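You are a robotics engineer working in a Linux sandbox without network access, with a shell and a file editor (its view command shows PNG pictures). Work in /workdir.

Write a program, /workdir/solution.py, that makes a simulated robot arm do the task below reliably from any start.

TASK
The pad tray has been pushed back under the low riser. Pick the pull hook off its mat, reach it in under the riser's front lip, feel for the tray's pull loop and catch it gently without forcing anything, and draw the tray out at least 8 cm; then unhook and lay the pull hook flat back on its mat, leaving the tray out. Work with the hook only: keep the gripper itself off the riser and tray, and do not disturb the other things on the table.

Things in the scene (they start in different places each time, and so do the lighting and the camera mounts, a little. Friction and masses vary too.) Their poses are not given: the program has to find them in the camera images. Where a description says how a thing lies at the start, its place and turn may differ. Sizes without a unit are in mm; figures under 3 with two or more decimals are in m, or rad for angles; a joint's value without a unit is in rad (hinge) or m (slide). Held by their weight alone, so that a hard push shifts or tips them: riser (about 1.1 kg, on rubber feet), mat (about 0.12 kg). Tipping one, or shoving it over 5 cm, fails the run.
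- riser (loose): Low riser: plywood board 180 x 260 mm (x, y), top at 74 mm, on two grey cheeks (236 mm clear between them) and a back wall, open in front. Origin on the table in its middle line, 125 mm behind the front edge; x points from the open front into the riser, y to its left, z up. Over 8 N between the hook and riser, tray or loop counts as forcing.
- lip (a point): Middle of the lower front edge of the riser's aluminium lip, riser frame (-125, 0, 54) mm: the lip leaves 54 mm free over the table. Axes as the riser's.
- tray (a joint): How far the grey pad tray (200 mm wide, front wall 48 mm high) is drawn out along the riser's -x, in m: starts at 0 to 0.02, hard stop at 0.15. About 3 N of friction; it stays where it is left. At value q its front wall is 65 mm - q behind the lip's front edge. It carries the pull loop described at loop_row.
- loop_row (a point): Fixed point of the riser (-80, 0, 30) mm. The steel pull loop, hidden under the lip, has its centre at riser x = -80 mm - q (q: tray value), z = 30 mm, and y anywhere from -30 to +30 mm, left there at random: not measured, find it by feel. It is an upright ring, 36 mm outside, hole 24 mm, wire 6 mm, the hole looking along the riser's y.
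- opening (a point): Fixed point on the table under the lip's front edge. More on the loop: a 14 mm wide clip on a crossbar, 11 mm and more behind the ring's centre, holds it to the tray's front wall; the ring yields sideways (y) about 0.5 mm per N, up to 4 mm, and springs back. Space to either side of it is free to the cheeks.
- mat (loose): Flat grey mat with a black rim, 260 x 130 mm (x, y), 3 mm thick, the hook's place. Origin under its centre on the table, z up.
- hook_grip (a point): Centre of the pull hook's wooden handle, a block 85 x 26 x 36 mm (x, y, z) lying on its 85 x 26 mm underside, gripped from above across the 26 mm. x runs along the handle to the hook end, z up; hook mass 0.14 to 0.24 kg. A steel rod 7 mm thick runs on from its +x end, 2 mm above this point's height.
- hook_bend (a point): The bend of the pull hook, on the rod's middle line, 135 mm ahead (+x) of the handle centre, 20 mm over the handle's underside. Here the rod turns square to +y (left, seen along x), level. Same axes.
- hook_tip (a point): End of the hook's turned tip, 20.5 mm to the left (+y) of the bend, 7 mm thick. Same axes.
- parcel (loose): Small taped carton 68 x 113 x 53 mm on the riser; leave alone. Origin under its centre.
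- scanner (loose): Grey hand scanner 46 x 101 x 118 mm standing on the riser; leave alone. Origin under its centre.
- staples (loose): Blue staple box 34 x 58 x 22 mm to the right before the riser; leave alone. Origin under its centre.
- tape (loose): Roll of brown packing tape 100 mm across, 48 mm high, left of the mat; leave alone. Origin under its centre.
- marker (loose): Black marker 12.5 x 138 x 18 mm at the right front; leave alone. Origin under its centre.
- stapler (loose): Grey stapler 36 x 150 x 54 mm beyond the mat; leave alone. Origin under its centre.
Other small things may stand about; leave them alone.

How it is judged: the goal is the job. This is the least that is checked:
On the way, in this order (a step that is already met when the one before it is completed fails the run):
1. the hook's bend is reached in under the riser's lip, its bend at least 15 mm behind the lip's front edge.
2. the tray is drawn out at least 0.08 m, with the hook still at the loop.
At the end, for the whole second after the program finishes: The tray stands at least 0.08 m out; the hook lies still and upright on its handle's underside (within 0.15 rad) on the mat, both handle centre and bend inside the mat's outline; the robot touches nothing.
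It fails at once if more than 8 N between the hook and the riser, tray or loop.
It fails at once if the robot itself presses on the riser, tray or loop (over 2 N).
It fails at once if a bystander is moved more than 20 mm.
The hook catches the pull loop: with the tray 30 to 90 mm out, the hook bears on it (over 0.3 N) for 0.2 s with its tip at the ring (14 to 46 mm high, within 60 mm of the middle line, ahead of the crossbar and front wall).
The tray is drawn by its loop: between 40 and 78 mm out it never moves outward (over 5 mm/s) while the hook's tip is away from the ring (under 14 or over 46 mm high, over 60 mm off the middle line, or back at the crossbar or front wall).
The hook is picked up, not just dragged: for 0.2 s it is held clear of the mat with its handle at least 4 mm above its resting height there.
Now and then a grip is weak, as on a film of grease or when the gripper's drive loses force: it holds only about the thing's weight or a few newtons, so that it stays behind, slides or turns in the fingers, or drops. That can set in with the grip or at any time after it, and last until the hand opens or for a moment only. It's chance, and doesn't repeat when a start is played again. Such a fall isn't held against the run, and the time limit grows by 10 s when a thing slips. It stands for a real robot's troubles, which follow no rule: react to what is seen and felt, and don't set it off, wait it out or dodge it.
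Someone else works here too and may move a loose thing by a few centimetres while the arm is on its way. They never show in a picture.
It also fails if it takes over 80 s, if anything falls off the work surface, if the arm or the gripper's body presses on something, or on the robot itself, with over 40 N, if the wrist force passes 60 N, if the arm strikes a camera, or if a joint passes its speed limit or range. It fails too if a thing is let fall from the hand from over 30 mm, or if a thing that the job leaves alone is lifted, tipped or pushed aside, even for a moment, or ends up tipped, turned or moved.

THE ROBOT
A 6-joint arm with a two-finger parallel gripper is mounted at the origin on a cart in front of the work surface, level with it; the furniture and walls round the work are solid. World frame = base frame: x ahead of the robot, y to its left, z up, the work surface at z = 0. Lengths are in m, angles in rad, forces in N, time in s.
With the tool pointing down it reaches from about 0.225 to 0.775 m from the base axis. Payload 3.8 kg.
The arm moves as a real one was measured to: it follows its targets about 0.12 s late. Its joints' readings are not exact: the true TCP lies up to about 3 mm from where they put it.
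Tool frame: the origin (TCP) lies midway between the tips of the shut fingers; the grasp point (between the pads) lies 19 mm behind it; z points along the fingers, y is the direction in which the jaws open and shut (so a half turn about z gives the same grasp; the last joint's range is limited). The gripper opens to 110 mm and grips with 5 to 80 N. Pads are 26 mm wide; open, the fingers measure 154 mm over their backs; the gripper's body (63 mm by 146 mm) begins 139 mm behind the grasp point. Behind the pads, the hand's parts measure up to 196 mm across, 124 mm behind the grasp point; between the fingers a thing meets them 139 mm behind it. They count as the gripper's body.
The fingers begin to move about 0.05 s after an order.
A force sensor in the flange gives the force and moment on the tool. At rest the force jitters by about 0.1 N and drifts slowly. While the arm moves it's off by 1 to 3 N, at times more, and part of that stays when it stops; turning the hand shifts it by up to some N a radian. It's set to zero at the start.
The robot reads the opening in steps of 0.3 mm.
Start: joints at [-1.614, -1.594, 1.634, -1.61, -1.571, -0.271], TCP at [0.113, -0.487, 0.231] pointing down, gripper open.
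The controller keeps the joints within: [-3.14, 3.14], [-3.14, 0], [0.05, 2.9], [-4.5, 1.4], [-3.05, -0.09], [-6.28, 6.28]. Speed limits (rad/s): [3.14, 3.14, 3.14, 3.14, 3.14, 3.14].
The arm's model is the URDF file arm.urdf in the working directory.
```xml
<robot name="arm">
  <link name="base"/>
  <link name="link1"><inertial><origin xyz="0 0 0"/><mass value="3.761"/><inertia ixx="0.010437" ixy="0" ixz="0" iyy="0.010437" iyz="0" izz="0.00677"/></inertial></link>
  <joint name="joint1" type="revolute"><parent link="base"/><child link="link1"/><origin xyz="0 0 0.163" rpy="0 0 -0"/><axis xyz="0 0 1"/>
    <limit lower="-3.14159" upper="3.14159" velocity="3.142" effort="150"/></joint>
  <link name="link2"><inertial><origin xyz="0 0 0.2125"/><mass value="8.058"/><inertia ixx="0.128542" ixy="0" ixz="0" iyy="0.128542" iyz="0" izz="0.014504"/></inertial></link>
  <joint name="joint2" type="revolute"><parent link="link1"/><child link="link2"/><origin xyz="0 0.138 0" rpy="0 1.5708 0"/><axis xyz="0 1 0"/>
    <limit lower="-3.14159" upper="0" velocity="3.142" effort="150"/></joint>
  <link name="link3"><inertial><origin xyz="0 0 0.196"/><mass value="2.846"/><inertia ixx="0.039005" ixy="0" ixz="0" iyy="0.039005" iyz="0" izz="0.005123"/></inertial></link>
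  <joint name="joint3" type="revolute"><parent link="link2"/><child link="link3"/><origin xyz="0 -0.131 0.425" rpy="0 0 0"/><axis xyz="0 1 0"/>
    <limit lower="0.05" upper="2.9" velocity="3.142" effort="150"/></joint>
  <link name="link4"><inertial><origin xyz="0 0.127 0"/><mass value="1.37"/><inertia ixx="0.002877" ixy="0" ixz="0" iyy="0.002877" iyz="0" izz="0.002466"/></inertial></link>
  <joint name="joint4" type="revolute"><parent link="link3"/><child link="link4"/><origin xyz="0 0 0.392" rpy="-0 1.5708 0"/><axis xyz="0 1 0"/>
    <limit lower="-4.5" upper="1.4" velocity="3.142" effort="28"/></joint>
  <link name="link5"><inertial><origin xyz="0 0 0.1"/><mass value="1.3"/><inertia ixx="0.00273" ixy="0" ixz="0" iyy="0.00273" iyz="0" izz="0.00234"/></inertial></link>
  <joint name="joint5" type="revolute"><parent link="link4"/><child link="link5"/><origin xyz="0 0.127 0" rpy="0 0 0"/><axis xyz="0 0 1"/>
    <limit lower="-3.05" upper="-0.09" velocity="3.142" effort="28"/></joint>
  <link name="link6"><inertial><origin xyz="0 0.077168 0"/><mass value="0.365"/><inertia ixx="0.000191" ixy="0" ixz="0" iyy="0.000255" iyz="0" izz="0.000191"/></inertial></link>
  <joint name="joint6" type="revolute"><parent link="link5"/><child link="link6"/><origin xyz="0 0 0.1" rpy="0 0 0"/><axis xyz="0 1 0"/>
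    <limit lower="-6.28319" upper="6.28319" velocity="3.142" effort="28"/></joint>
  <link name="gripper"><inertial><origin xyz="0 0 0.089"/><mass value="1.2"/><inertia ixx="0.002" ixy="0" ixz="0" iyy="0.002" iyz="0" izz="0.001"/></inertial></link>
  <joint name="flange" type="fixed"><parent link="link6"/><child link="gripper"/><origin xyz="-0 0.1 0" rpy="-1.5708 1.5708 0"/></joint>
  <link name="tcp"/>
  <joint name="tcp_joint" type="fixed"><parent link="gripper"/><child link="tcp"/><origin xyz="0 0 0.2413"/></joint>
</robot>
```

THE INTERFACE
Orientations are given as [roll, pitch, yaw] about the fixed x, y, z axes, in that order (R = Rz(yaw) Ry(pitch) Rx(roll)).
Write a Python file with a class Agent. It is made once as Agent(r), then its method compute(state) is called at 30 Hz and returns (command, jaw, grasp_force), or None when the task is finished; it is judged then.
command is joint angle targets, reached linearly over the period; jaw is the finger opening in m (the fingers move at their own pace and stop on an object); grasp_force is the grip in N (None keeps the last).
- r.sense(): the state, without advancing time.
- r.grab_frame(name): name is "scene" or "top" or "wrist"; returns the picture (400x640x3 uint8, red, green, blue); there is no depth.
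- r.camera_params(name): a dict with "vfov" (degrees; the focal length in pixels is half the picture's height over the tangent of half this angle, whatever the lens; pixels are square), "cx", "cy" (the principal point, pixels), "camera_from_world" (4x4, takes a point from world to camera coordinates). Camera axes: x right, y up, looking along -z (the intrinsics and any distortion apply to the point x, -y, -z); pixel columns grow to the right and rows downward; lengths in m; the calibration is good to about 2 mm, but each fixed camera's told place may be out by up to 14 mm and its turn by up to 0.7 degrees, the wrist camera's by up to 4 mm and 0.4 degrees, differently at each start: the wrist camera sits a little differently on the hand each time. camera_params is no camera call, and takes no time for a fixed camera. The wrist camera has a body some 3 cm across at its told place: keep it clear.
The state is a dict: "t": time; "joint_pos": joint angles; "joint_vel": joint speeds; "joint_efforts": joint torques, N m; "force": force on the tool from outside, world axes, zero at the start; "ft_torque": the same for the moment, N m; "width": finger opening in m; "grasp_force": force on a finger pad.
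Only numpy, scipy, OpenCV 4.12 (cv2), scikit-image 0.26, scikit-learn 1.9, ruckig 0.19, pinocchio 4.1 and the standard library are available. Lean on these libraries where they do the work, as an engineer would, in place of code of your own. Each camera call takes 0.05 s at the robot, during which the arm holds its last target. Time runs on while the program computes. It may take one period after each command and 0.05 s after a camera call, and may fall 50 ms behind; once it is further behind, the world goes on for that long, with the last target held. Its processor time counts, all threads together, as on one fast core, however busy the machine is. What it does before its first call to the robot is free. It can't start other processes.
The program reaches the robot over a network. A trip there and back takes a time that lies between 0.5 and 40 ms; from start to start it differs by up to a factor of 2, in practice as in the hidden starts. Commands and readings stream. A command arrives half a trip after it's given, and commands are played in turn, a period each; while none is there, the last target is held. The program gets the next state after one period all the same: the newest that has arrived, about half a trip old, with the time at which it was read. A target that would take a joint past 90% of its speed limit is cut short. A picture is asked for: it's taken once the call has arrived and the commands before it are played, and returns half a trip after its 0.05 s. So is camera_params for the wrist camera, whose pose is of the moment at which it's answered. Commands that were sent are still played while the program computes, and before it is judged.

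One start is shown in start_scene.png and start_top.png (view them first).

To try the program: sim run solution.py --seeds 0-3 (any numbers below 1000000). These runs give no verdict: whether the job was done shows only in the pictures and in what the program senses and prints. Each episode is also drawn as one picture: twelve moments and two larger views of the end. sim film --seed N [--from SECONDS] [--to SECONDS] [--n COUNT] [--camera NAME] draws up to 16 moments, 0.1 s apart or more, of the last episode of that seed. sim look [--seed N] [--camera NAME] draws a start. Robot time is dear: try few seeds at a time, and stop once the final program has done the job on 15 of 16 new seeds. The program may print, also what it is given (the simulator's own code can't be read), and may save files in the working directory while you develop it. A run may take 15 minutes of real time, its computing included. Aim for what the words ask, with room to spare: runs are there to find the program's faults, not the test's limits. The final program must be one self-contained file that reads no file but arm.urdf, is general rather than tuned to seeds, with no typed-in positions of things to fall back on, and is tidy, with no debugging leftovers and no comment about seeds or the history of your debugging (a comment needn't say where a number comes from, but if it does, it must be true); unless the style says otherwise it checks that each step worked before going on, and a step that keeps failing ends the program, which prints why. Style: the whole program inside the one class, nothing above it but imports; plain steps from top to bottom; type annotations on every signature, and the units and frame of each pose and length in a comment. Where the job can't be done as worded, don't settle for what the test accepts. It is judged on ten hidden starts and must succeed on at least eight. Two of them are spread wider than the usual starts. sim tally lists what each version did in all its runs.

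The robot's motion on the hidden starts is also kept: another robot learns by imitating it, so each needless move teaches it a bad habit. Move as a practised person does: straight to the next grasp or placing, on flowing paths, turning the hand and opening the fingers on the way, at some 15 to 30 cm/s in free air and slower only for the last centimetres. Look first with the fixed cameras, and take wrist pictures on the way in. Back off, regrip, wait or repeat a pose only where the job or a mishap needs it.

View /workdir/start_scene.png

View /workdir/start_top.png

```bash
cd /workdir; ls -la; sim --help; sim run --help; sim look --help; sim film --help; nproc; python --version
```

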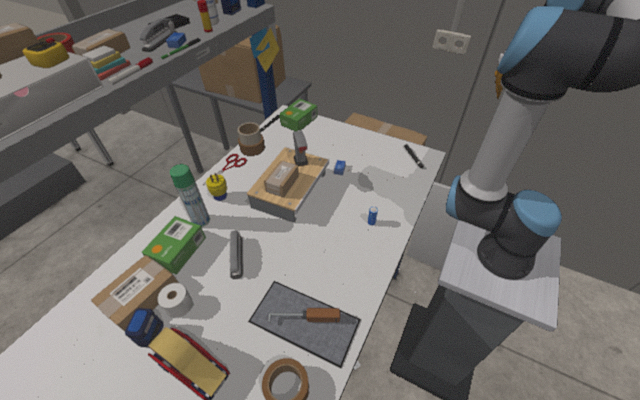

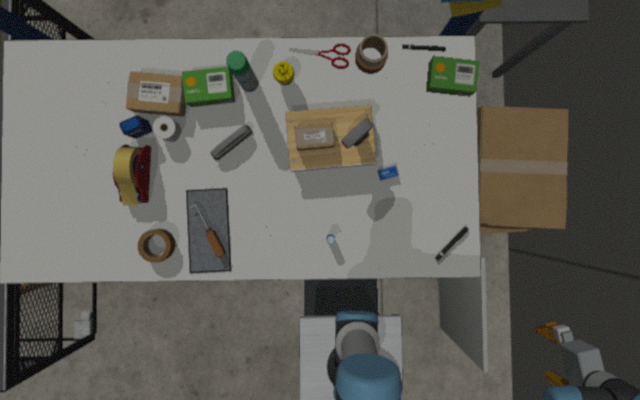

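```text
total 844
drwxr-xr-x  3 agent agent   4096 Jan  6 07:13 .
drwxr-xr-x 23 root  root    4096 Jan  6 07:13 ..
-rw-r--r--  1 agent agent   2853 Jan  1  1970 arm.urdf
drwxr-xr-x  2 agent agent   4096 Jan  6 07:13 pics
-rw-r--r--  1 agent agent 440163 Jan  1  1970 start_scene.png
-rw-r--r--  1 agent agent 403028 Jan  1  1970 start_top.png
usage: sim [-h] {run,look,film,tally} ...

positional arguments:
  {run,look,film,tally}

options:
  -h, --help            show this help message and exit
usage: sim run [-h] [--seeds SEEDS] [--film] program

positional arguments:
  program

options:
  -h, --help     show this help message and exit
  --seeds SEEDS
  --film
usage: sim look [-h] [--seed SEED] [--camera CAMERA]

options:
  -h, --help       show this help message and exit
  --seed SEED
  --camera CAMERA
usage: sim film [-h] [--seed SEED] [--from START] [--to STOP] [--n N]
                [--camera CAMERA]

options:
  -h, --help       show this help message and exit
  --seed SEED
  --from START
  --to STOP
  --n N
  --camera CAMERA
4
Python 3.13.15
```

```bash
cd /workdir; for s in 0 1 2 3 4 5 6 7; do sim look --seed $s; done; sim look --seed 0 --camera wrist; ls -la pics; sim tally
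```

```text
picture: /workdir/pics/look_1.png
picture: /workdir/pics/look_2.png
picture: /workdir/pics/look_3.png
picture: /workdir/pics/look_4.png
picture: /workdir/pics/look_5.png
picture: /workdir/pics/look_6.png
picture: /workdir/pics/look_7.png
picture: /workdir/pics/look_8.png
picture: /workdir/pics/look_9.png
total 3776
drwxr-xr-x 2 agent agent   4096 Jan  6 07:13 .
drwxr-xr-x 3 agent agent   4096 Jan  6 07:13 ..
-rw-r--r-- 1 agent agent 436524 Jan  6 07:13 look_1.png
-rw-r--r-- 1 agent agent 447021 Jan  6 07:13 look_2.png
-rw-r--r-- 1 agent agent 445938 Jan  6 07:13 look_3.png
-rw-r--r-- 1 agent agent 450269 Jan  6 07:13 look_4.png
-rw-r--r-- 1 agent agent 447355 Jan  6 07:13 look_5.png
-rw-r--r-- 1 agent agent 450929 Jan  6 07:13 look_6.png
-rw-r--r-- 1 agent agent 446650 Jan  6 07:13 look_7.png
-rw-r--r-- 1 agent agent 448739 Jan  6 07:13 look_8.png
-rw-r--r-- 1 agent agent 266038 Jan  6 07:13 look_9.png
no runs yet
```

```bash
cd /workdir; mkdir -p d; cat > probe0.py <<'E'
import numpy as np, cv2, pickle, os, glob, time
class Agent:
    def __init__(s,r):
        s.r=r
        n=len(glob.glob('d/p0_*.pkl'))
        D={}
        for c in ('scene','top','wrist'):
            D[c]=(r.grab_frame(c),r.camera_params(c))
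            print(c,D[c][1])
        D['s']=r.sense(); print(D['s'], os.getcwd(), os.getpid())
        pickle.dump(D,open('d/p0_%d.pkl'%(abs(hash(D['top'][0].tobytes()))%100000),'wb'))
    def compute(s,st): return None
E
sim run probe0.py --seeds 0-7; ls -lat d pics
```

View /workdir/pics/look_9.png

```text
seed 0: ran (1.54 s)
  peaks (forces smoothed over 0.04 s; joint_speed as a share of its limit): {'wrist_N': 0.03, 'joint_speed': 0.0}
  printed:
    scene {'vfov': 62.26117591741667, 'cx': 322.15360814881586, 'cy': 199.04821810179754, 'camera_from_world': array([[-0.88899016, -0.45762981, -0.01647604,  0.5080091 ],
           [ 0.32494817, -0.65577724,  0.68144325, -0.16983831],
           [-0.32265335,  0.60044248,  0.73168548, -0.95530306],
           [ 0.        ,  0.        ,  0.        ,  1.        ]])}
    top {'vfov': 48.030626108170864, 'cx': 324.63266690946045, 'cy': 189.81387583002436, 'camera_from_world': array([[-2.99734789e-03, -9.99995194e-01,  7.91911484e-04,
             1.12028646e-01],
           [ 9.98803299e-01, -2.95511530e-03,  4.88184087e-02,
            -5.74452934e-01],
           [-4.88158339e-02,  9.37289557e-04,  9.98807357e-01,
            -1.36366675e+00],
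           [ 0.00000000e+00,  0.00000000e+00,  0.00000000e+00,
             1.00000000e+00]])}
    wrist {'vfov': 61.30858201280234, 'cx': 315.04246466737817, 'cy': 206.40816650793653, 'camera_from_world': array([[-9.74400596e-01, -2.24818046e-01,  5.70715941e-04,
             2.22831017e-02],
           [ 2.18244277e-01, -9.46512062e-01, -2.37664370e-01,
            -4.53921066e-01],
           [ 5.39714288e-02, -2.31455749e-01,  9.71347168e-01,
            -5.76706212e-01],
           [ 0.00000000e+00,  0.00000000e+00,  0.00000000e+00,
             1.00000000e+00]])}
    {'t': 0.2333, 'joint_pos': array([-1.6143  , -1.594296,  1.6338  , -1.610304, -1.5708  , -0.271296]), 'joint_vel': array([ 1.72885611e-04,  6.98570698e-04,  4.78015662e-05,  9.33258658e-05,
           -2.11821203e-05,  7.91925613e-05]), 'joint_efforts': array([ 9.00042596e-03, -2.34420982e+01, -2.45686128e+01, -2.80984210e+00,
            2.22621383e-02,  1.54998078e-03]), 'force': array([-0.03989348, -0.03631387, -0.05342453]), 'ft_torque': array([-0.00437265,  0.00788843, -0.0071258 ]), 'grasp_force': 0.0, 'width': 0.110544} /workdir 1049
seed 1: ran (1.57 s)
  peaks (forces smoothed over 0.04 s; joint_speed as a share of its limit): {'wrist_N': 0.03, 'joint_speed': 0.0}
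  printed:
    scene {'vfov': 62.26117591741667, 'cx': 322.15360814881586, 'cy': 199.04821810179754, 'camera_from_world': array([[-0.85888189, -0.51212882, -0.00678059,  0.55935106],
           [ 0.37038849, -0.63020658,  0.68238701, -0.18820816],
           [-0.35374323,  0.58357839,  0.73095964, -0.93831507],
           [ 0.        ,  0.        ,  0.        ,  1.        ]])}
    top {'vfov': 48.030626108170864, 'cx': 324.63266690946045, 'cy': 189.81387583002436, 'camera_from_world': array([[-1.90255256e-02, -9.99818698e-01,  7.74286259e-04,
             1.12314833e-01],
           [ 9.99507310e-01, -1.90002531e-02,  2.49825356e-02,
            -5.29649754e-01],
           [-2.49632946e-02,  1.24921065e-03,  9.99687588e-01,
            -1.36644169e+00],
           [ 0.00000000e+00,  0.00000000e+00,  0.00000000e+00,
             1.00000000e+00]])}
    wrist {'vfov': 61.30858201280234, 'cx': 315.04246466737817, 'cy': 206.40816650793653, 'camera_from_world': array([[-9.74400549e-01, -2.24818248e-01,  5.70720471e-04,
             2.22834279e-02],
           [ 2.18244470e-01, -9.46512011e-01, -2.37664394e-01,
            -4.53921189e-01],
           [ 5.39714863e-02, -2.31455759e-01,  9.71347163e-01,
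            -5.76705809e-01],
           [ 0.00000000e+00,  0.00000000e+00,  0.00000000e+00,
             1.00000000e+00]])}
    {'t': 0.2583, 'joint_pos': array([-1.6143  , -1.594296,  1.6338  , -1.610304, -1.5708  , -0.271296]), 'joint_vel': array([ 3.42582407e-04,  2.51072407e-04,  1.83276845e-04,  7.64485723e-05,
            1.06475039e-05, -1.45595366e-04]), 'joint_efforts': array([ 5.33475091e-03, -2.34334644e+01, -2.45592198e+01, -2.79677523e+00,
            7.07590239e-03, -7.27709465e-03]), 'force': array([-0.12772549,  0.10004156, -0.03289119]), 'ft_torque': array([-0.01405974,  0.0055649 , -0.00042446]), 'grasp_force': 0.0, 'width': 0.110544} /workdir 1051
seed 2: ran (1.57 s)
  peaks (forces smoothed over 0.04 s; joint_speed as a share of its limit): {'wrist_N': 0.03, 'joint_speed': 0.0}
  printed:
    scene {'vfov': 62.26117591741667, 'cx': 322.15360814881586, 'cy': 199.04821810179754, 'camera_from_world': array([[-0.86635317, -0.49942781, -0.00201292,  0.51745534],
           [ 0.365624  , -0.63698012,  0.67865707, -0.18257112],
           [-0.3402224 ,  0.58722073,  0.73445254, -0.95145995],
           [ 0.        ,  0.        ,  0.        ,  1.        ]])}
    top {'vfov': 48.030626108170864, 'cx': 324.63266690946045, 'cy': 189.81387583002436, 'camera_from_world': array([[-0.03068913, -0.99950794, -0.00648506,  0.11679026],
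           [ 0.99824784, -0.03097755,  0.0504146 , -0.55840772],
           [-0.05059068, -0.00492652,  0.99870732, -1.38985414],
           [ 0.        ,  0.        ,  0.        ,  1.        ]])}
    wrist {'vfov': 61.30858201280234, 'cx': 315.04246466737817, 'cy': 206.40816650793653, 'camera_from_world': array([[-9.74400648e-01, -2.24817817e-01,  5.70701924e-04,
             2.22826964e-02],
           [ 2.18244061e-01, -9.46512126e-01, -2.37664314e-01,
            -4.53921351e-01],
           [ 5.39713485e-02, -2.31455709e-01,  9.71347182e-01,
            -5.76706027e-01],
           [ 0.00000000e+00,  0.00000000e+00,  0.00000000e+00,
             1.00000000e+00]])}
    {'t': 0.2583, 'joint_pos': array([-1.6143  , -1.594296,  1.6338  , -1.610304, -1.5708  , -0.271296]), 'joint_vel': array([-5.82384059e-05,  5.33361150e-05, -4.38975756e-04, -5.38502302e-05,
           -5.74819631e-04, -1.79350240e-04]), 'joint_efforts': array([-1.69333358e-02, -2.34193892e+01, -2.45754726e+01, -2.81009948e+00,
            1.30212043e-02, -9.44979728e-03]), 'force': array([ 0.0895079 , -0.04669129,  0.00182631]), 'ft_torque': array([0.01188695, 0.00182548, 0.0042696 ]), 'grasp_force': 0.0, 'width': 0.110544} /workdir 1054
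seed 3: ran (1.58 s)
  peaks (forces smoothed over 0.04 s; joint_speed as a share of its limit): {'wrist_N': 0.03, 'joint_speed': 0.0}
  printed:
    scene {'vfov': 62.26117591741667, 'cx': 322.15360814881586, 'cy': 199.04821810179754, 'camera_from_world': array([[-0.85610686, -0.51657551,  0.01519178,  0.53063874],
           [ 0.38568271, -0.61906287,  0.68411257, -0.20311544],
           [-0.34399114,  0.59153267,  0.72921821, -0.95677479],
           [ 0.        ,  0.        ,  0.        ,  1.        ]])}
    top {'vfov': 48.030626108170864, 'cx': 324.63266690946045, 'cy': 189.81387583002436, 'camera_from_world': array([[-0.01220943, -0.99992424,  0.00156646,  0.09660943],
           [ 0.99939226, -0.01215175,  0.03267186, -0.54966008],
           [-0.03265035,  0.00196441,  0.9994649 , -1.39313441],
           [ 0.        ,  0.        ,  0.        ,  1.        ]])}
    wrist {'vfov': 61.30858201280234, 'cx': 315.04246466737817, 'cy': 206.40816650793653, 'camera_from_world': array([[-9.74400587e-01, -2.24818082e-01,  5.70647316e-04,
             2.22828623e-02],
           [ 2.18244331e-01, -9.46512062e-01, -2.37664318e-01,
            -4.53921365e-01],
           [ 5.39713608e-02, -2.31455711e-01,  9.71347181e-01,
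            -5.76705899e-01],
           [ 0.00000000e+00,  0.00000000e+00,  0.00000000e+00,
             1.00000000e+00]])}
    {'t': 0.2667, 'joint_pos': array([-1.6143  , -1.594296,  1.6338  , -1.610292, -1.5708  , -0.271296]), 'joint_vel': array([ 0.00020079, -0.00021497,  0.00074883,  0.00045271, -0.00031052,
           -0.0005805 ]), 'joint_efforts': array([ 1.10153645e-02, -2.34313541e+01, -2.45719160e+01, -2.81317662e+00,
            5.74657145e-03,  4.25915170e-03]), 'force': array([-0.04051925,  0.10819431, -0.12443333]), 'ft_torque': array([-0.01223546,  0.0028668 ,  0.01115265]), 'grasp_force': 0.0, 'width': 0.110544} /workdir 1053
seed 4: ran (1.57 s)
  peaks (forces smoothed over 0.04 s; joint_speed as a share of its limit): {'wrist_N': 0.03, 'joint_speed': 0.0}
  printed:
    scene {'vfov': 62.26117591741667, 'cx': 322.15360814881586, 'cy': 199.04821810179754, 'camera_from_world': array([[-0.86641345, -0.49923708,  0.00949108,  0.53396713],
           [ 0.37148307, -0.63176536,  0.6803476 , -0.19728952],
           [-0.33365861,  0.59298808,  0.73282813, -0.97942376],
           [ 0.        ,  0.        ,  0.        ,  1.        ]])}
    top {'vfov': 48.030626108170864, 'cx': 324.63266690946045, 'cy': 189.81387583002436, 'camera_from_world': array([[-0.03818829, -0.99925502,  0.00557338,  0.11240154],
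           [ 0.99796331, -0.03785254,  0.05134596, -0.56686212],
           [-0.05109675,  0.00752284,  0.99866537, -1.34557726],
           [ 0.        ,  0.        ,  0.        ,  1.        ]])}
    wrist {'vfov': 61.30858201280234, 'cx': 315.04246466737817, 'cy': 206.40816650793653, 'camera_from_world': array([[-9.74400549e-01, -2.24818248e-01,  5.70720471e-04,
             2.22839849e-02],
           [ 2.18244470e-01, -9.46512011e-01, -2.37664394e-01,
            -4.53921123e-01],
           [ 5.39714863e-02, -2.31455759e-01,  9.71347163e-01,
            -5.76705690e-01],
           [ 0.00000000e+00,  0.00000000e+00,  0.00000000e+00,
             1.00000000e+00]])}
    {'t': 0.25, 'joint_pos': array([-1.6143  , -1.594296,  1.6338  , -1.610304, -1.5708  , -0.271296]), 'joint_vel': array([ 5.24301186e-04,  2.57595675e-04, -4.37871056e-04,  9.28399582e-05,
            5.15257308e-04, -4.08929785e-04]), 'joint_efforts': array([ 1.97724534e-03, -2.34218779e+01, -2.45643828e+01, -2.78854921e+00,
            2.87291068e-03, -6.70925630e-04]), 'force': array([0.0819536, 0.0213966, 0.0470669]), 'ft_torque': array([-0.02672363,  0.0016498 ,  0.00319855]), 'grasp_force': 0.0, 'width': 0.110544} /workdir 1082
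seed 5: ran (1.56 s)
  peaks (forces smoothed over 0.04 s; joint_speed as a share of its limit): {'wrist_N': 0.03, 'joint_speed': 0.0}
  printed:
    scene {'vfov': 62.26117591741667, 'cx': 322.15360814881586, 'cy': 199.04821810179754, 'camera_from_world': array([[-0.85829315, -0.51313878, -0.00463249,  0.55670774],
           [ 0.35978135, -0.60817032,  0.70759186, -0.2138517 ],
           [-0.36591017,  0.60565456,  0.70660618, -0.94412778],
           [ 0.        ,  0.        ,  0.        ,  1.        ]])}
    top {'vfov': 48.030626108170864, 'cx': 324.63266690946045, 'cy': 189.81387583002436, 'camera_from_world': array([[-0.02526765, -0.99967721,  0.0026516 ,  0.108044  ],
           [ 0.99794078, -0.02506716,  0.0590409 , -0.55762353],
           [-0.05895537,  0.00413796,  0.99825204, -1.37438603],
           [ 0.        ,  0.        ,  0.        ,  1.        ]])}
    wrist {'vfov': 61.30858201280234, 'cx': 315.04246466737817, 'cy': 206.40816650793653, 'camera_from_world': array([[-9.74400589e-01, -2.24818074e-01,  5.70734489e-04,
             2.22821871e-02],
           [ 2.18244294e-01, -9.46512033e-01, -2.37664470e-01,
            -4.53921200e-01],
           [ 5.39714754e-02, -2.31455840e-01,  9.71347144e-01,
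            -5.76706269e-01],
           [ 0.00000000e+00,  0.00000000e+00,  0.00000000e+00,
             1.00000000e+00]])}
    {'t': 0.25, 'joint_pos': array([-1.6143  , -1.594296,  1.6338  , -1.610304, -1.5708  , -0.271308]), 'joint_vel': array([-0.00065501, -0.00052434,  0.00035052, -0.00088138, -0.00034349,
           -0.00018453]), 'joint_efforts': array([ 5.55559238e-03, -2.34204293e+01, -2.45684851e+01, -2.81277651e+00,
            2.86774379e-02,  8.96801076e-04]), 'force': array([ 0.03688097, -0.23824049, -0.05759297]), 'ft_torque': array([ 0.00664752, -0.00027575,  0.01181034]), 'grasp_force': 0.0, 'width': 0.110544} /workdir 1085
seed 6: ran (1.56 s)
  peaks (forces smoothed over 0.04 s; joint_speed as a share of its limit): {'wrist_N': 0.03, 'joint_speed': 0.0}
  printed:
    scene {'vfov': 62.26117591741667, 'cx': 322.15360814881586, 'cy': 199.04821810179754, 'camera_from_world': array([[-0.87620043, -0.48154157, -0.01976172,  0.55911184],
           [ 0.33691288, -0.6413273 ,  0.68933954, -0.18985271],
           [-0.34461937,  0.59734162,  0.72416882, -0.97405029],
           [ 0.        ,  0.        ,  0.        ,  1.        ]])}
    top {'vfov': 48.030626108170864, 'cx': 324.63266690946045, 'cy': 189.81387583002436, 'camera_from_world': array([[ 2.70290445e-02, -9.99634356e-01,  7.64792472e-04,
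             6.88425731e-02],
           [ 9.98504803e-01,  2.70348518e-02,  4.75107876e-02,
            -5.50991896e-01],
           [-4.75140917e-02, -5.20522239e-04,  9.98870432e-01,
            -1.38668138e+00],
           [ 0.00000000e+00,  0.00000000e+00,  0.00000000e+00,
             1.00000000e+00]])}
    wrist {'vfov': 61.30858201280234, 'cx': 315.04246466737817, 'cy': 206.40816650793653, 'camera_from_world': array([[-9.74400589e-01, -2.24818074e-01,  5.70734489e-04,
             2.22833537e-02],
           [ 2.18244294e-01, -9.46512033e-01, -2.37664470e-01,
            -4.53921245e-01],
           [ 5.39714754e-02, -2.31455840e-01,  9.71347144e-01,
            -5.76705746e-01],
           [ 0.00000000e+00,  0.00000000e+00,  0.00000000e+00,
             1.00000000e+00]])}
    {'t': 0.25, 'joint_pos': array([-1.6143  , -1.594296,  1.6338  , -1.610292, -1.5708  , -0.271296]), 'joint_vel': array([-4.30275999e-04,  1.67444624e-04,  2.96542463e-05,  5.45865128e-05,
           -3.74601986e-04,  1.75739834e-04]), 'joint_efforts': array([ 5.52379950e-04, -2.34206260e+01, -2.45751350e+01, -2.81386837e+00,
           -7.53654644e-03, -1.18477310e-02]), 'force': array([ 0.12019764, -0.08978737,  0.07459739]), 'ft_torque': array([ 0.00640656, -0.00314916,  0.01419418]), 'grasp_force': 0.0, 'width': 0.110544} /workdir 1088
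seed 7: ran (1.53 s)
  peaks (forces smoothed over 0.04 s; joint_speed as a share of its limit): {'wrist_N': 0.03, 'joint_speed': 0.0}
  printed:
    scene {'vfov': 62.26117591741667, 'cx': 322.15360814881586, 'cy': 199.04821810179754, 'camera_from_world': array([[-0.86190246, -0.50702489, -0.00706417,  0.52201977],
           [ 0.35407225, -0.61175071,  0.70738526, -0.20803446],
           [-0.36298345,  0.60719587,  0.70679289, -0.93968077],
           [ 0.        ,  0.        ,  0.        ,  1.        ]])}
    top {'vfov': 48.030626108170864, 'cx': 324.63266690946045, 'cy': 189.81387583002436, 'camera_from_world': array([[-0.01232883, -0.99956328,  0.02685594,  0.07770598],
           [ 0.99920338, -0.01129602,  0.03827544, -0.54784236],
           [-0.03795536,  0.02730643,  0.99890628, -1.36055836],
           [ 0.        ,  0.        ,  0.        ,  1.        ]])}
    wrist {'vfov': 61.30858201280234, 'cx': 315.04246466737817, 'cy': 206.40816650793653, 'camera_from_world': array([[-9.74400589e-01, -2.24818075e-01,  5.70734177e-04,
             2.22844653e-02],
           [ 2.18244302e-01, -9.46512060e-01, -2.37664352e-01,
            -4.53921536e-01],
           [ 5.39714488e-02, -2.31455725e-01,  9.71347173e-01,
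            -5.76705013e-01],
           [ 0.00000000e+00,  0.00000000e+00,  0.00000000e+00,
             1.00000000e+00]])}
    {'t': 0.225, 'joint_pos': array([-1.6143  , -1.594296,  1.6338  , -1.610304, -1.5708  , -0.271296]), 'joint_vel': array([ 2.17540171e-04,  1.13132776e-04,  3.28401574e-04,  2.44656544e-04,
           -2.05581914e-04, -6.72079961e-05]), 'joint_efforts': array([-5.26089003e-04, -2.34205425e+01, -2.45528793e+01, -2.79802891e+00,
            1.13239922e-02,  8.17753628e-03]), 'force': array([ 0.10698184, -0.02359434, -0.03760215]), 'ft_torque': array([0.00866212, 0.00457919, 0.00173338]), 'grasp_force': 0.0, 'width': 0.110544} /workdir 1091
8 run
d:
total 18024
-rw-r--r-- 1 agent agent 2305419 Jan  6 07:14 p0_96917.pkl
drwxr-xr-x 2 agent agent    4096 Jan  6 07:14 .
-rw-r--r-- 1 agent agent 2305419 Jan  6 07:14 p0_72916.pkl
-rw-r--r-- 1 agent agent 2305419 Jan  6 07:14 p0_67211.pkl
-rw-r--r-- 1 agent agent 2305419 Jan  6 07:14 p0_96785.pkl
-rw-r--r-- 1 agent agent 2305419 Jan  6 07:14 p0_63044.pkl
-rw-r--r-- 1 agent agent 2305419 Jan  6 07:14 p0_76145.pkl
-rw-r--r-- 1 agent agent 2305419 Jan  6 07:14 p0_30287.pkl
-rw-r--r-- 1 agent agent 2305419 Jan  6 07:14 p0_71499.pkl
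drwxr-xr-x 4 agent agent    4096 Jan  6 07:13 ..

pics:
total 3776
drwxr-xr-x 4 agent agent   4096 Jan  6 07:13 ..
-rw-r--r-- 1 agent agent 266038 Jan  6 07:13 look_9.png
drwxr-xr-x 2 agent agent   4096 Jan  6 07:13 .
-rw-r--r-- 1 agent agent 448739 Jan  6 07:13 look_8.png
-rw-r--r-- 1 agent agent 446650 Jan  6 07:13 look_7.png
-rw-r--r-- 1 agent agent 450929 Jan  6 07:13 look_6.png
-rw-r--r-- 1 agent agent 447355 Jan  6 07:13 look_5.png
-rw-r--r-- 1 agent agent 450269 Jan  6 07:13 look_4.png
-rw-r--r-- 1 agent agent 445938 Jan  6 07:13 look_3.png
-rw-r--r-- 1 agent agent 447021 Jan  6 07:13 look_2.png
-rw-r--r-- 1 agent agent 436524 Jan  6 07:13 look_1.png
```

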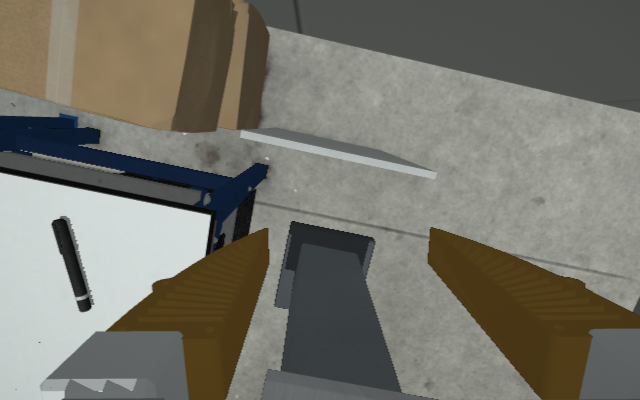

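```bash
cd /workdir; cat > m.py <<'E'
import pickle,glob,cv2,numpy as np
fs=sorted(glob.glob('d/p0_*.pkl'))
T=[];S=[]
for f in fs:
    D=pickle.load(open(f,'rb'))
    T.append(cv2.resize(D['top'][0][60:300,130:450,::-1],None,fx=2,fy=2,interpolation=cv2.INTER_CUBIC))
    S.append(cv2.resize(D['scene'][0][130:390,180:440,::-1],None,fx=2,fy=2,interpolation=cv2.INTER_CUBIC))
    print(f,np.linalg.inv(D['scene'][1]['camera_from_world'])[:3,3],np.linalg.inv(D['top'][1]['camera_from_world'])[:3,3],np.linalg.inv(D['wrist'][1]['camera_from_world'])[:3,3])
T.append(T[0]*0)
cv2.imwrite('a.png',np.vstack([np.hstack(T[i:i+3]) for i in (0,3,6)]))
cv2.imwrite('b.png',np.vstack([np.hstack(S[i:i+4]) for i in (0,4)]))
E
python m.py
```

View /workdir/a.png

View /workdir/b.png

```text
d/p0_30287.pkl [0.19857201 0.69470855 0.82308653] [0.50753274 0.11160868 1.38999554] [ 0.151904   -0.55811409  0.45228836]
d/p0_63044.pkl [0.21820403 0.71543017 0.81809398] [0.49741476 0.10393796 1.37915983] [ 0.15190444 -0.55811402  0.45228793]
d/p0_67211.pkl [0.21818126 0.72931864 0.84729884] [0.4824204  0.08299159 1.41124043] [ 0.15190429 -0.55811413  0.45228781]
d/p0_71499.pkl [0.20349953 0.71433729 0.82859008] [0.50501926 0.09265947 1.41019603] [ 0.1519038  -0.55811433  0.45228802]
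d/p0_72916.pkl [0.20913285 0.72272212 0.84690681] [0.5012454  0.1009832  1.37226105] [ 0.15190497 -0.5581138   0.45228783]
d/p0_76145.pkl [0.19134347 0.70085442 0.82374695] [0.49069982 0.09258755 1.4169668 ] [ 0.15190351 -0.55811442  0.45228815]
d/p0_96785.pkl [0.20929233 0.72742538 0.82102519] [0.47817784 0.09971824 1.40461977] [ 0.15190318 -0.55811447  0.45228833]
d/p0_96917.pkl [0.18250079 0.70798207 0.81500784] [0.49672348 0.10863561 1.37795232] [ 0.15190539 -0.55811393  0.4522871 ]
```

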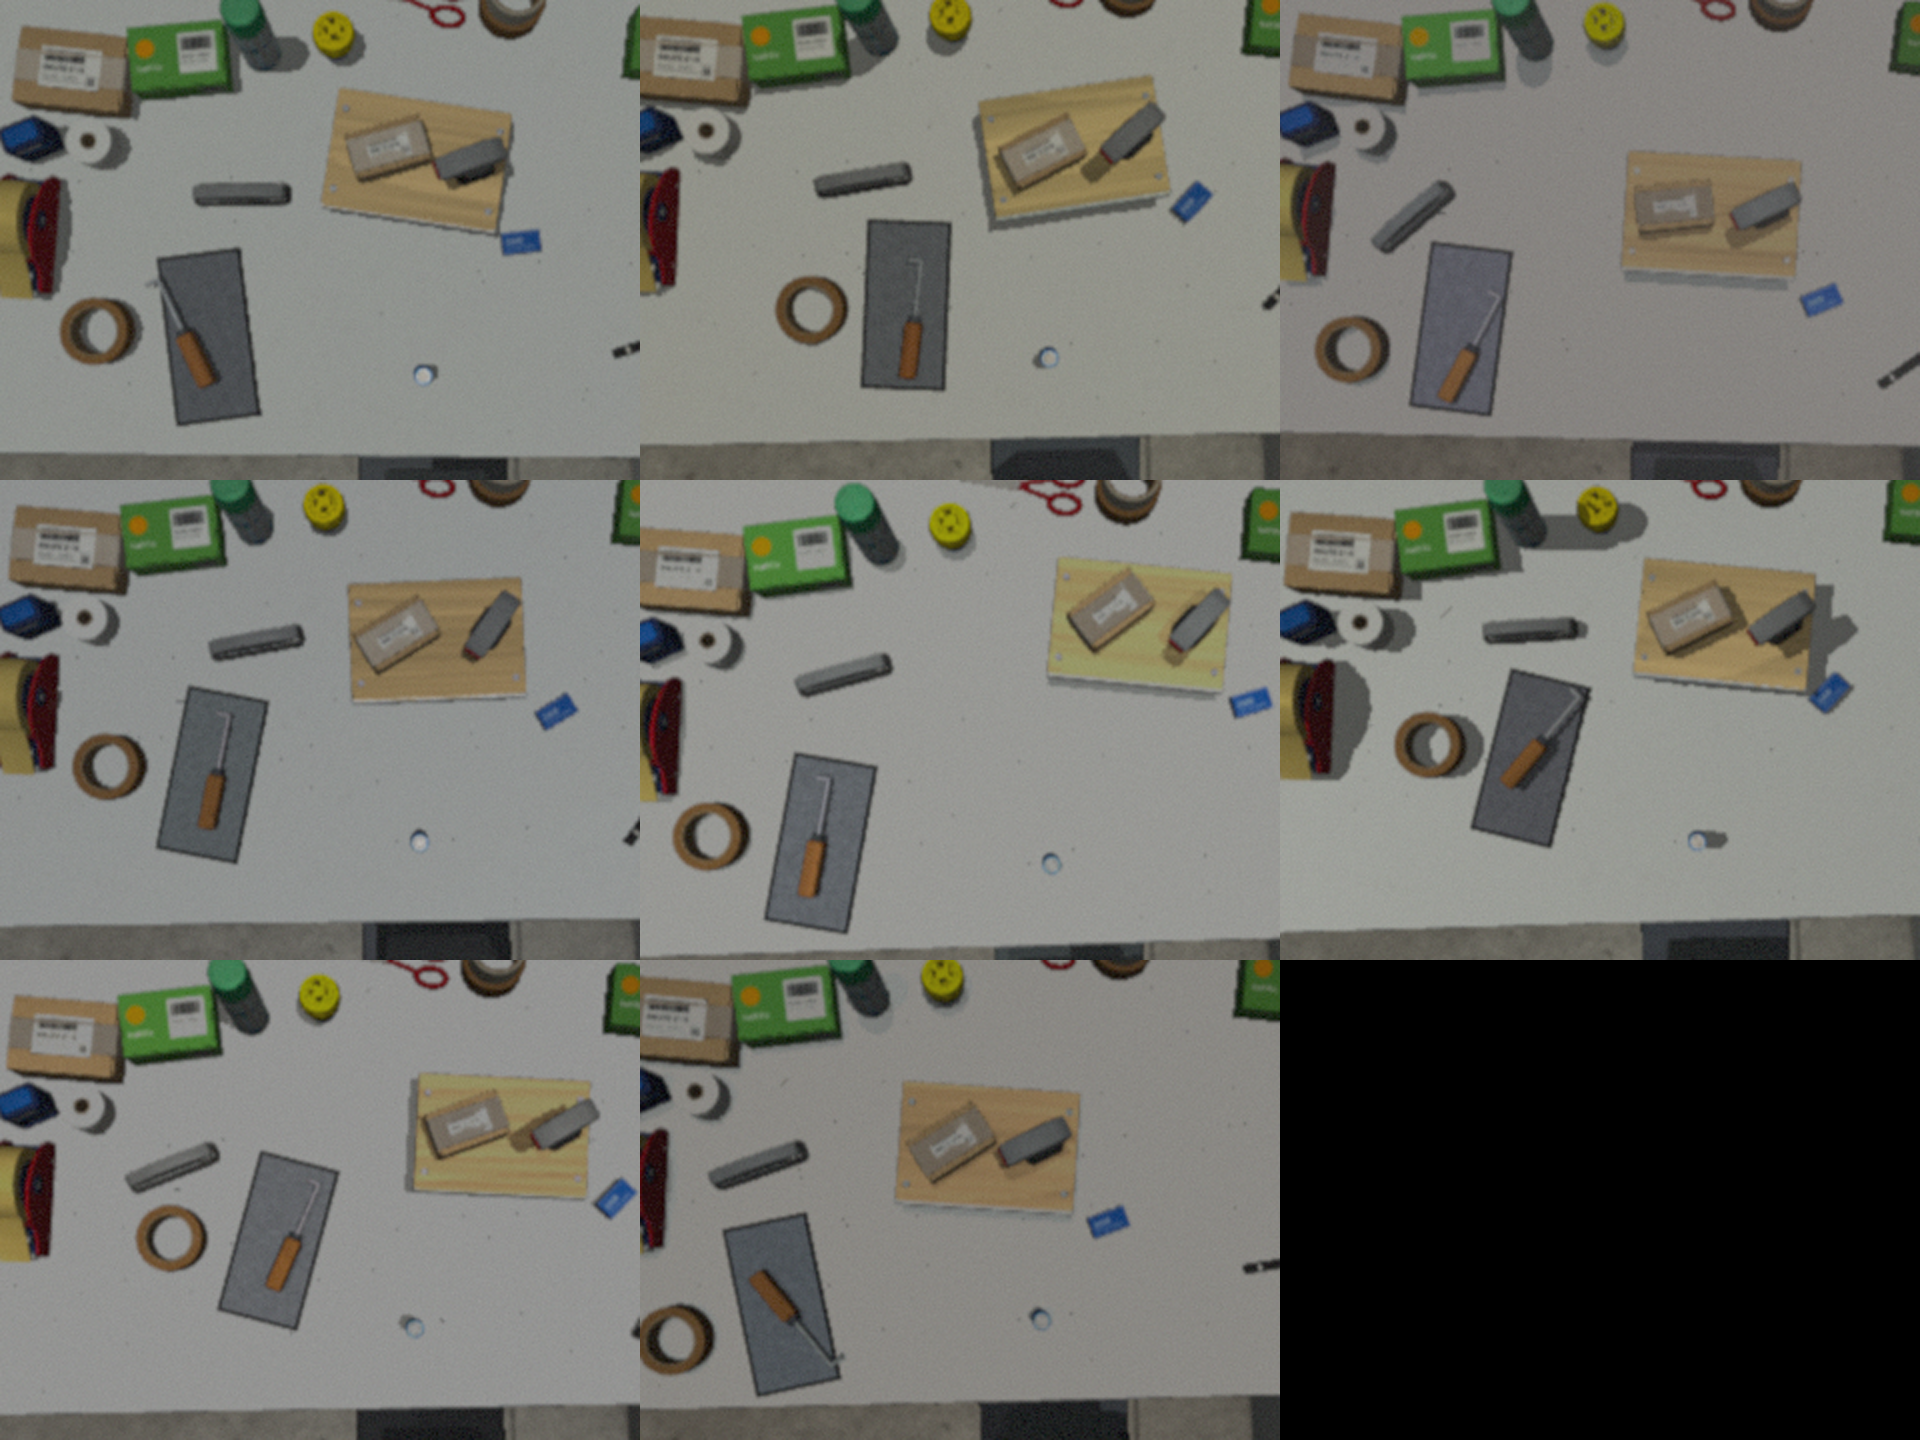

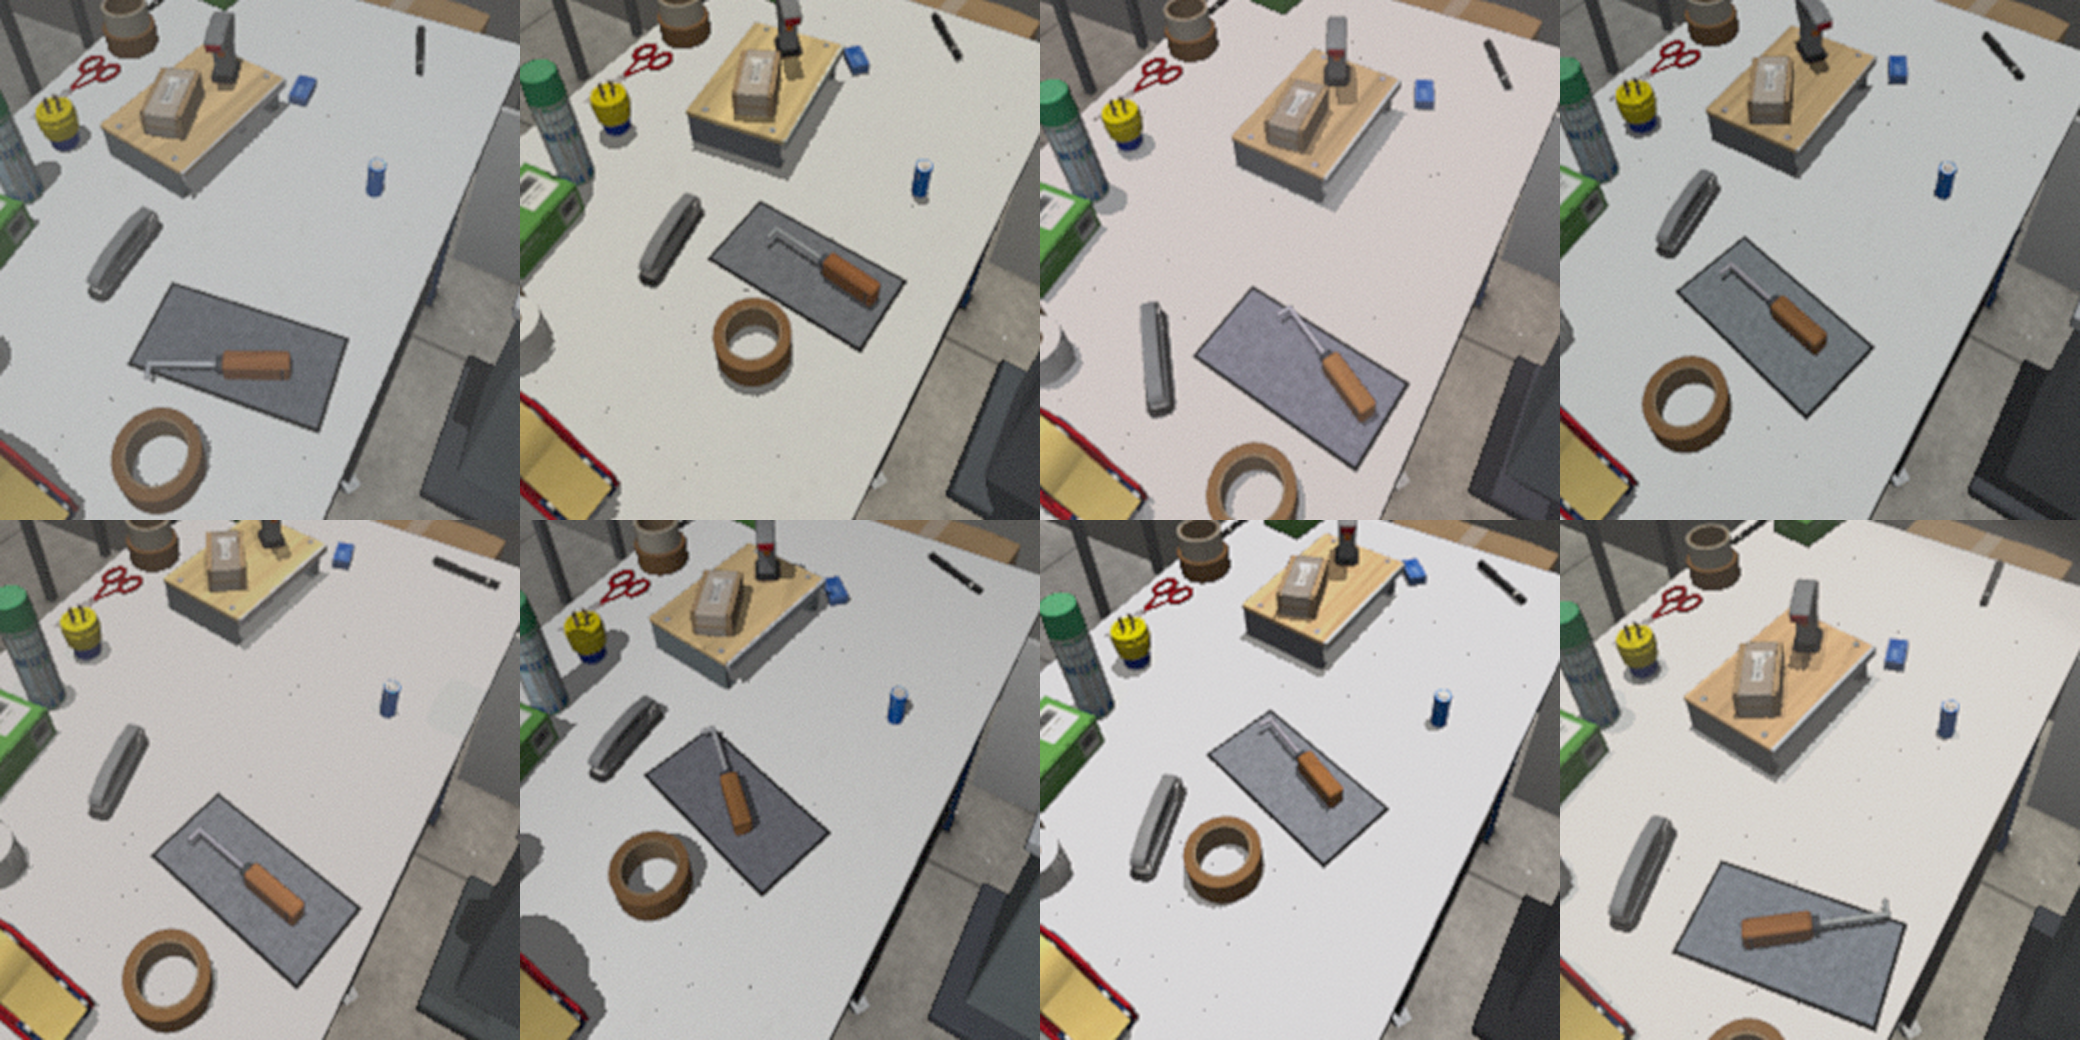

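```bash
cd /workdir; cat > o.py <<'E'
import pickle,glob,cv2,numpy as np
def ortho(img,p,z,x0=0.2,x1=0.95,y0=-0.45,y1=0.65,res=0.002):
    f=200/np.tan(np.radians(p['vfov'])/2);T=p['camera_from_world']
    X,Y=np.meshgrid(np.arange(x1,x0,-res),np.arange(y1,y0,-res),indexing='ij')
    P=np.stack([X,Y,X*0+z],-1)@T[:3,:3].T+T[:3,3]
    return cv2.remap(img,(p['cx']+f*P[...,0]/-P[...,2]).astype('f4'),(p['cy']-f*P[...,1]/-P[...,2]).astype('f4'),cv2.INTER_LINEAR)
if __name__=='__main__':
  R=[];Q=[]
  for f in sorted(glob.glob('d/p0_*.pkl')):
    D=pickle.load(open(f,'rb'))
    o=ortho(*D['top'],0.0)
    w=np.median(o[80:300,100:450].reshape(-1,3),0);print(w)
    n=o/w
    v=np.clip(n*200,0,255).astype('u1')[...,::-1].copy()
    for x in np.arange(.3,.95,.1): cv2.line(v,(0,int((.95-x)/.002)),(549,int((.95-x)/.002)),(255,0,0))
    for y in np.arange(-.4,.65,.1): cv2.line(v,(int((.65-y)/.002),0),(int((.65-y)/.002),400),(255,0,0) if abs(y)>.01 else (0,0,255))
    R.append(v)
    l=np.log(cv2.GaussianBlur(n,(0,0),.7)+.02)
    Q.append(np.clip(np.stack([n[...,1]*100,(l[...,1]-l[...,2])*300,(l[...,0]-l[...,1])*300],-1),0,255).astype('u1'))
  for n,R in (('a',R),('b',Q)):
    R.append(R[0]*0);cv2.imwrite(n+'.png',np.vstack([np.hstack(R[i:i+3]) for i in (0,3,6)]))
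E
python o.py
```

View /workdir/a.png

View /workdir/b.png

```text
[143. 146. 141.]
[145. 146. 137.]
[134. 131. 128.]
[143. 145. 144.]
[151. 151. 148.]
[150. 151. 146.]
[147. 147. 145.]
[137. 135. 131.]
```

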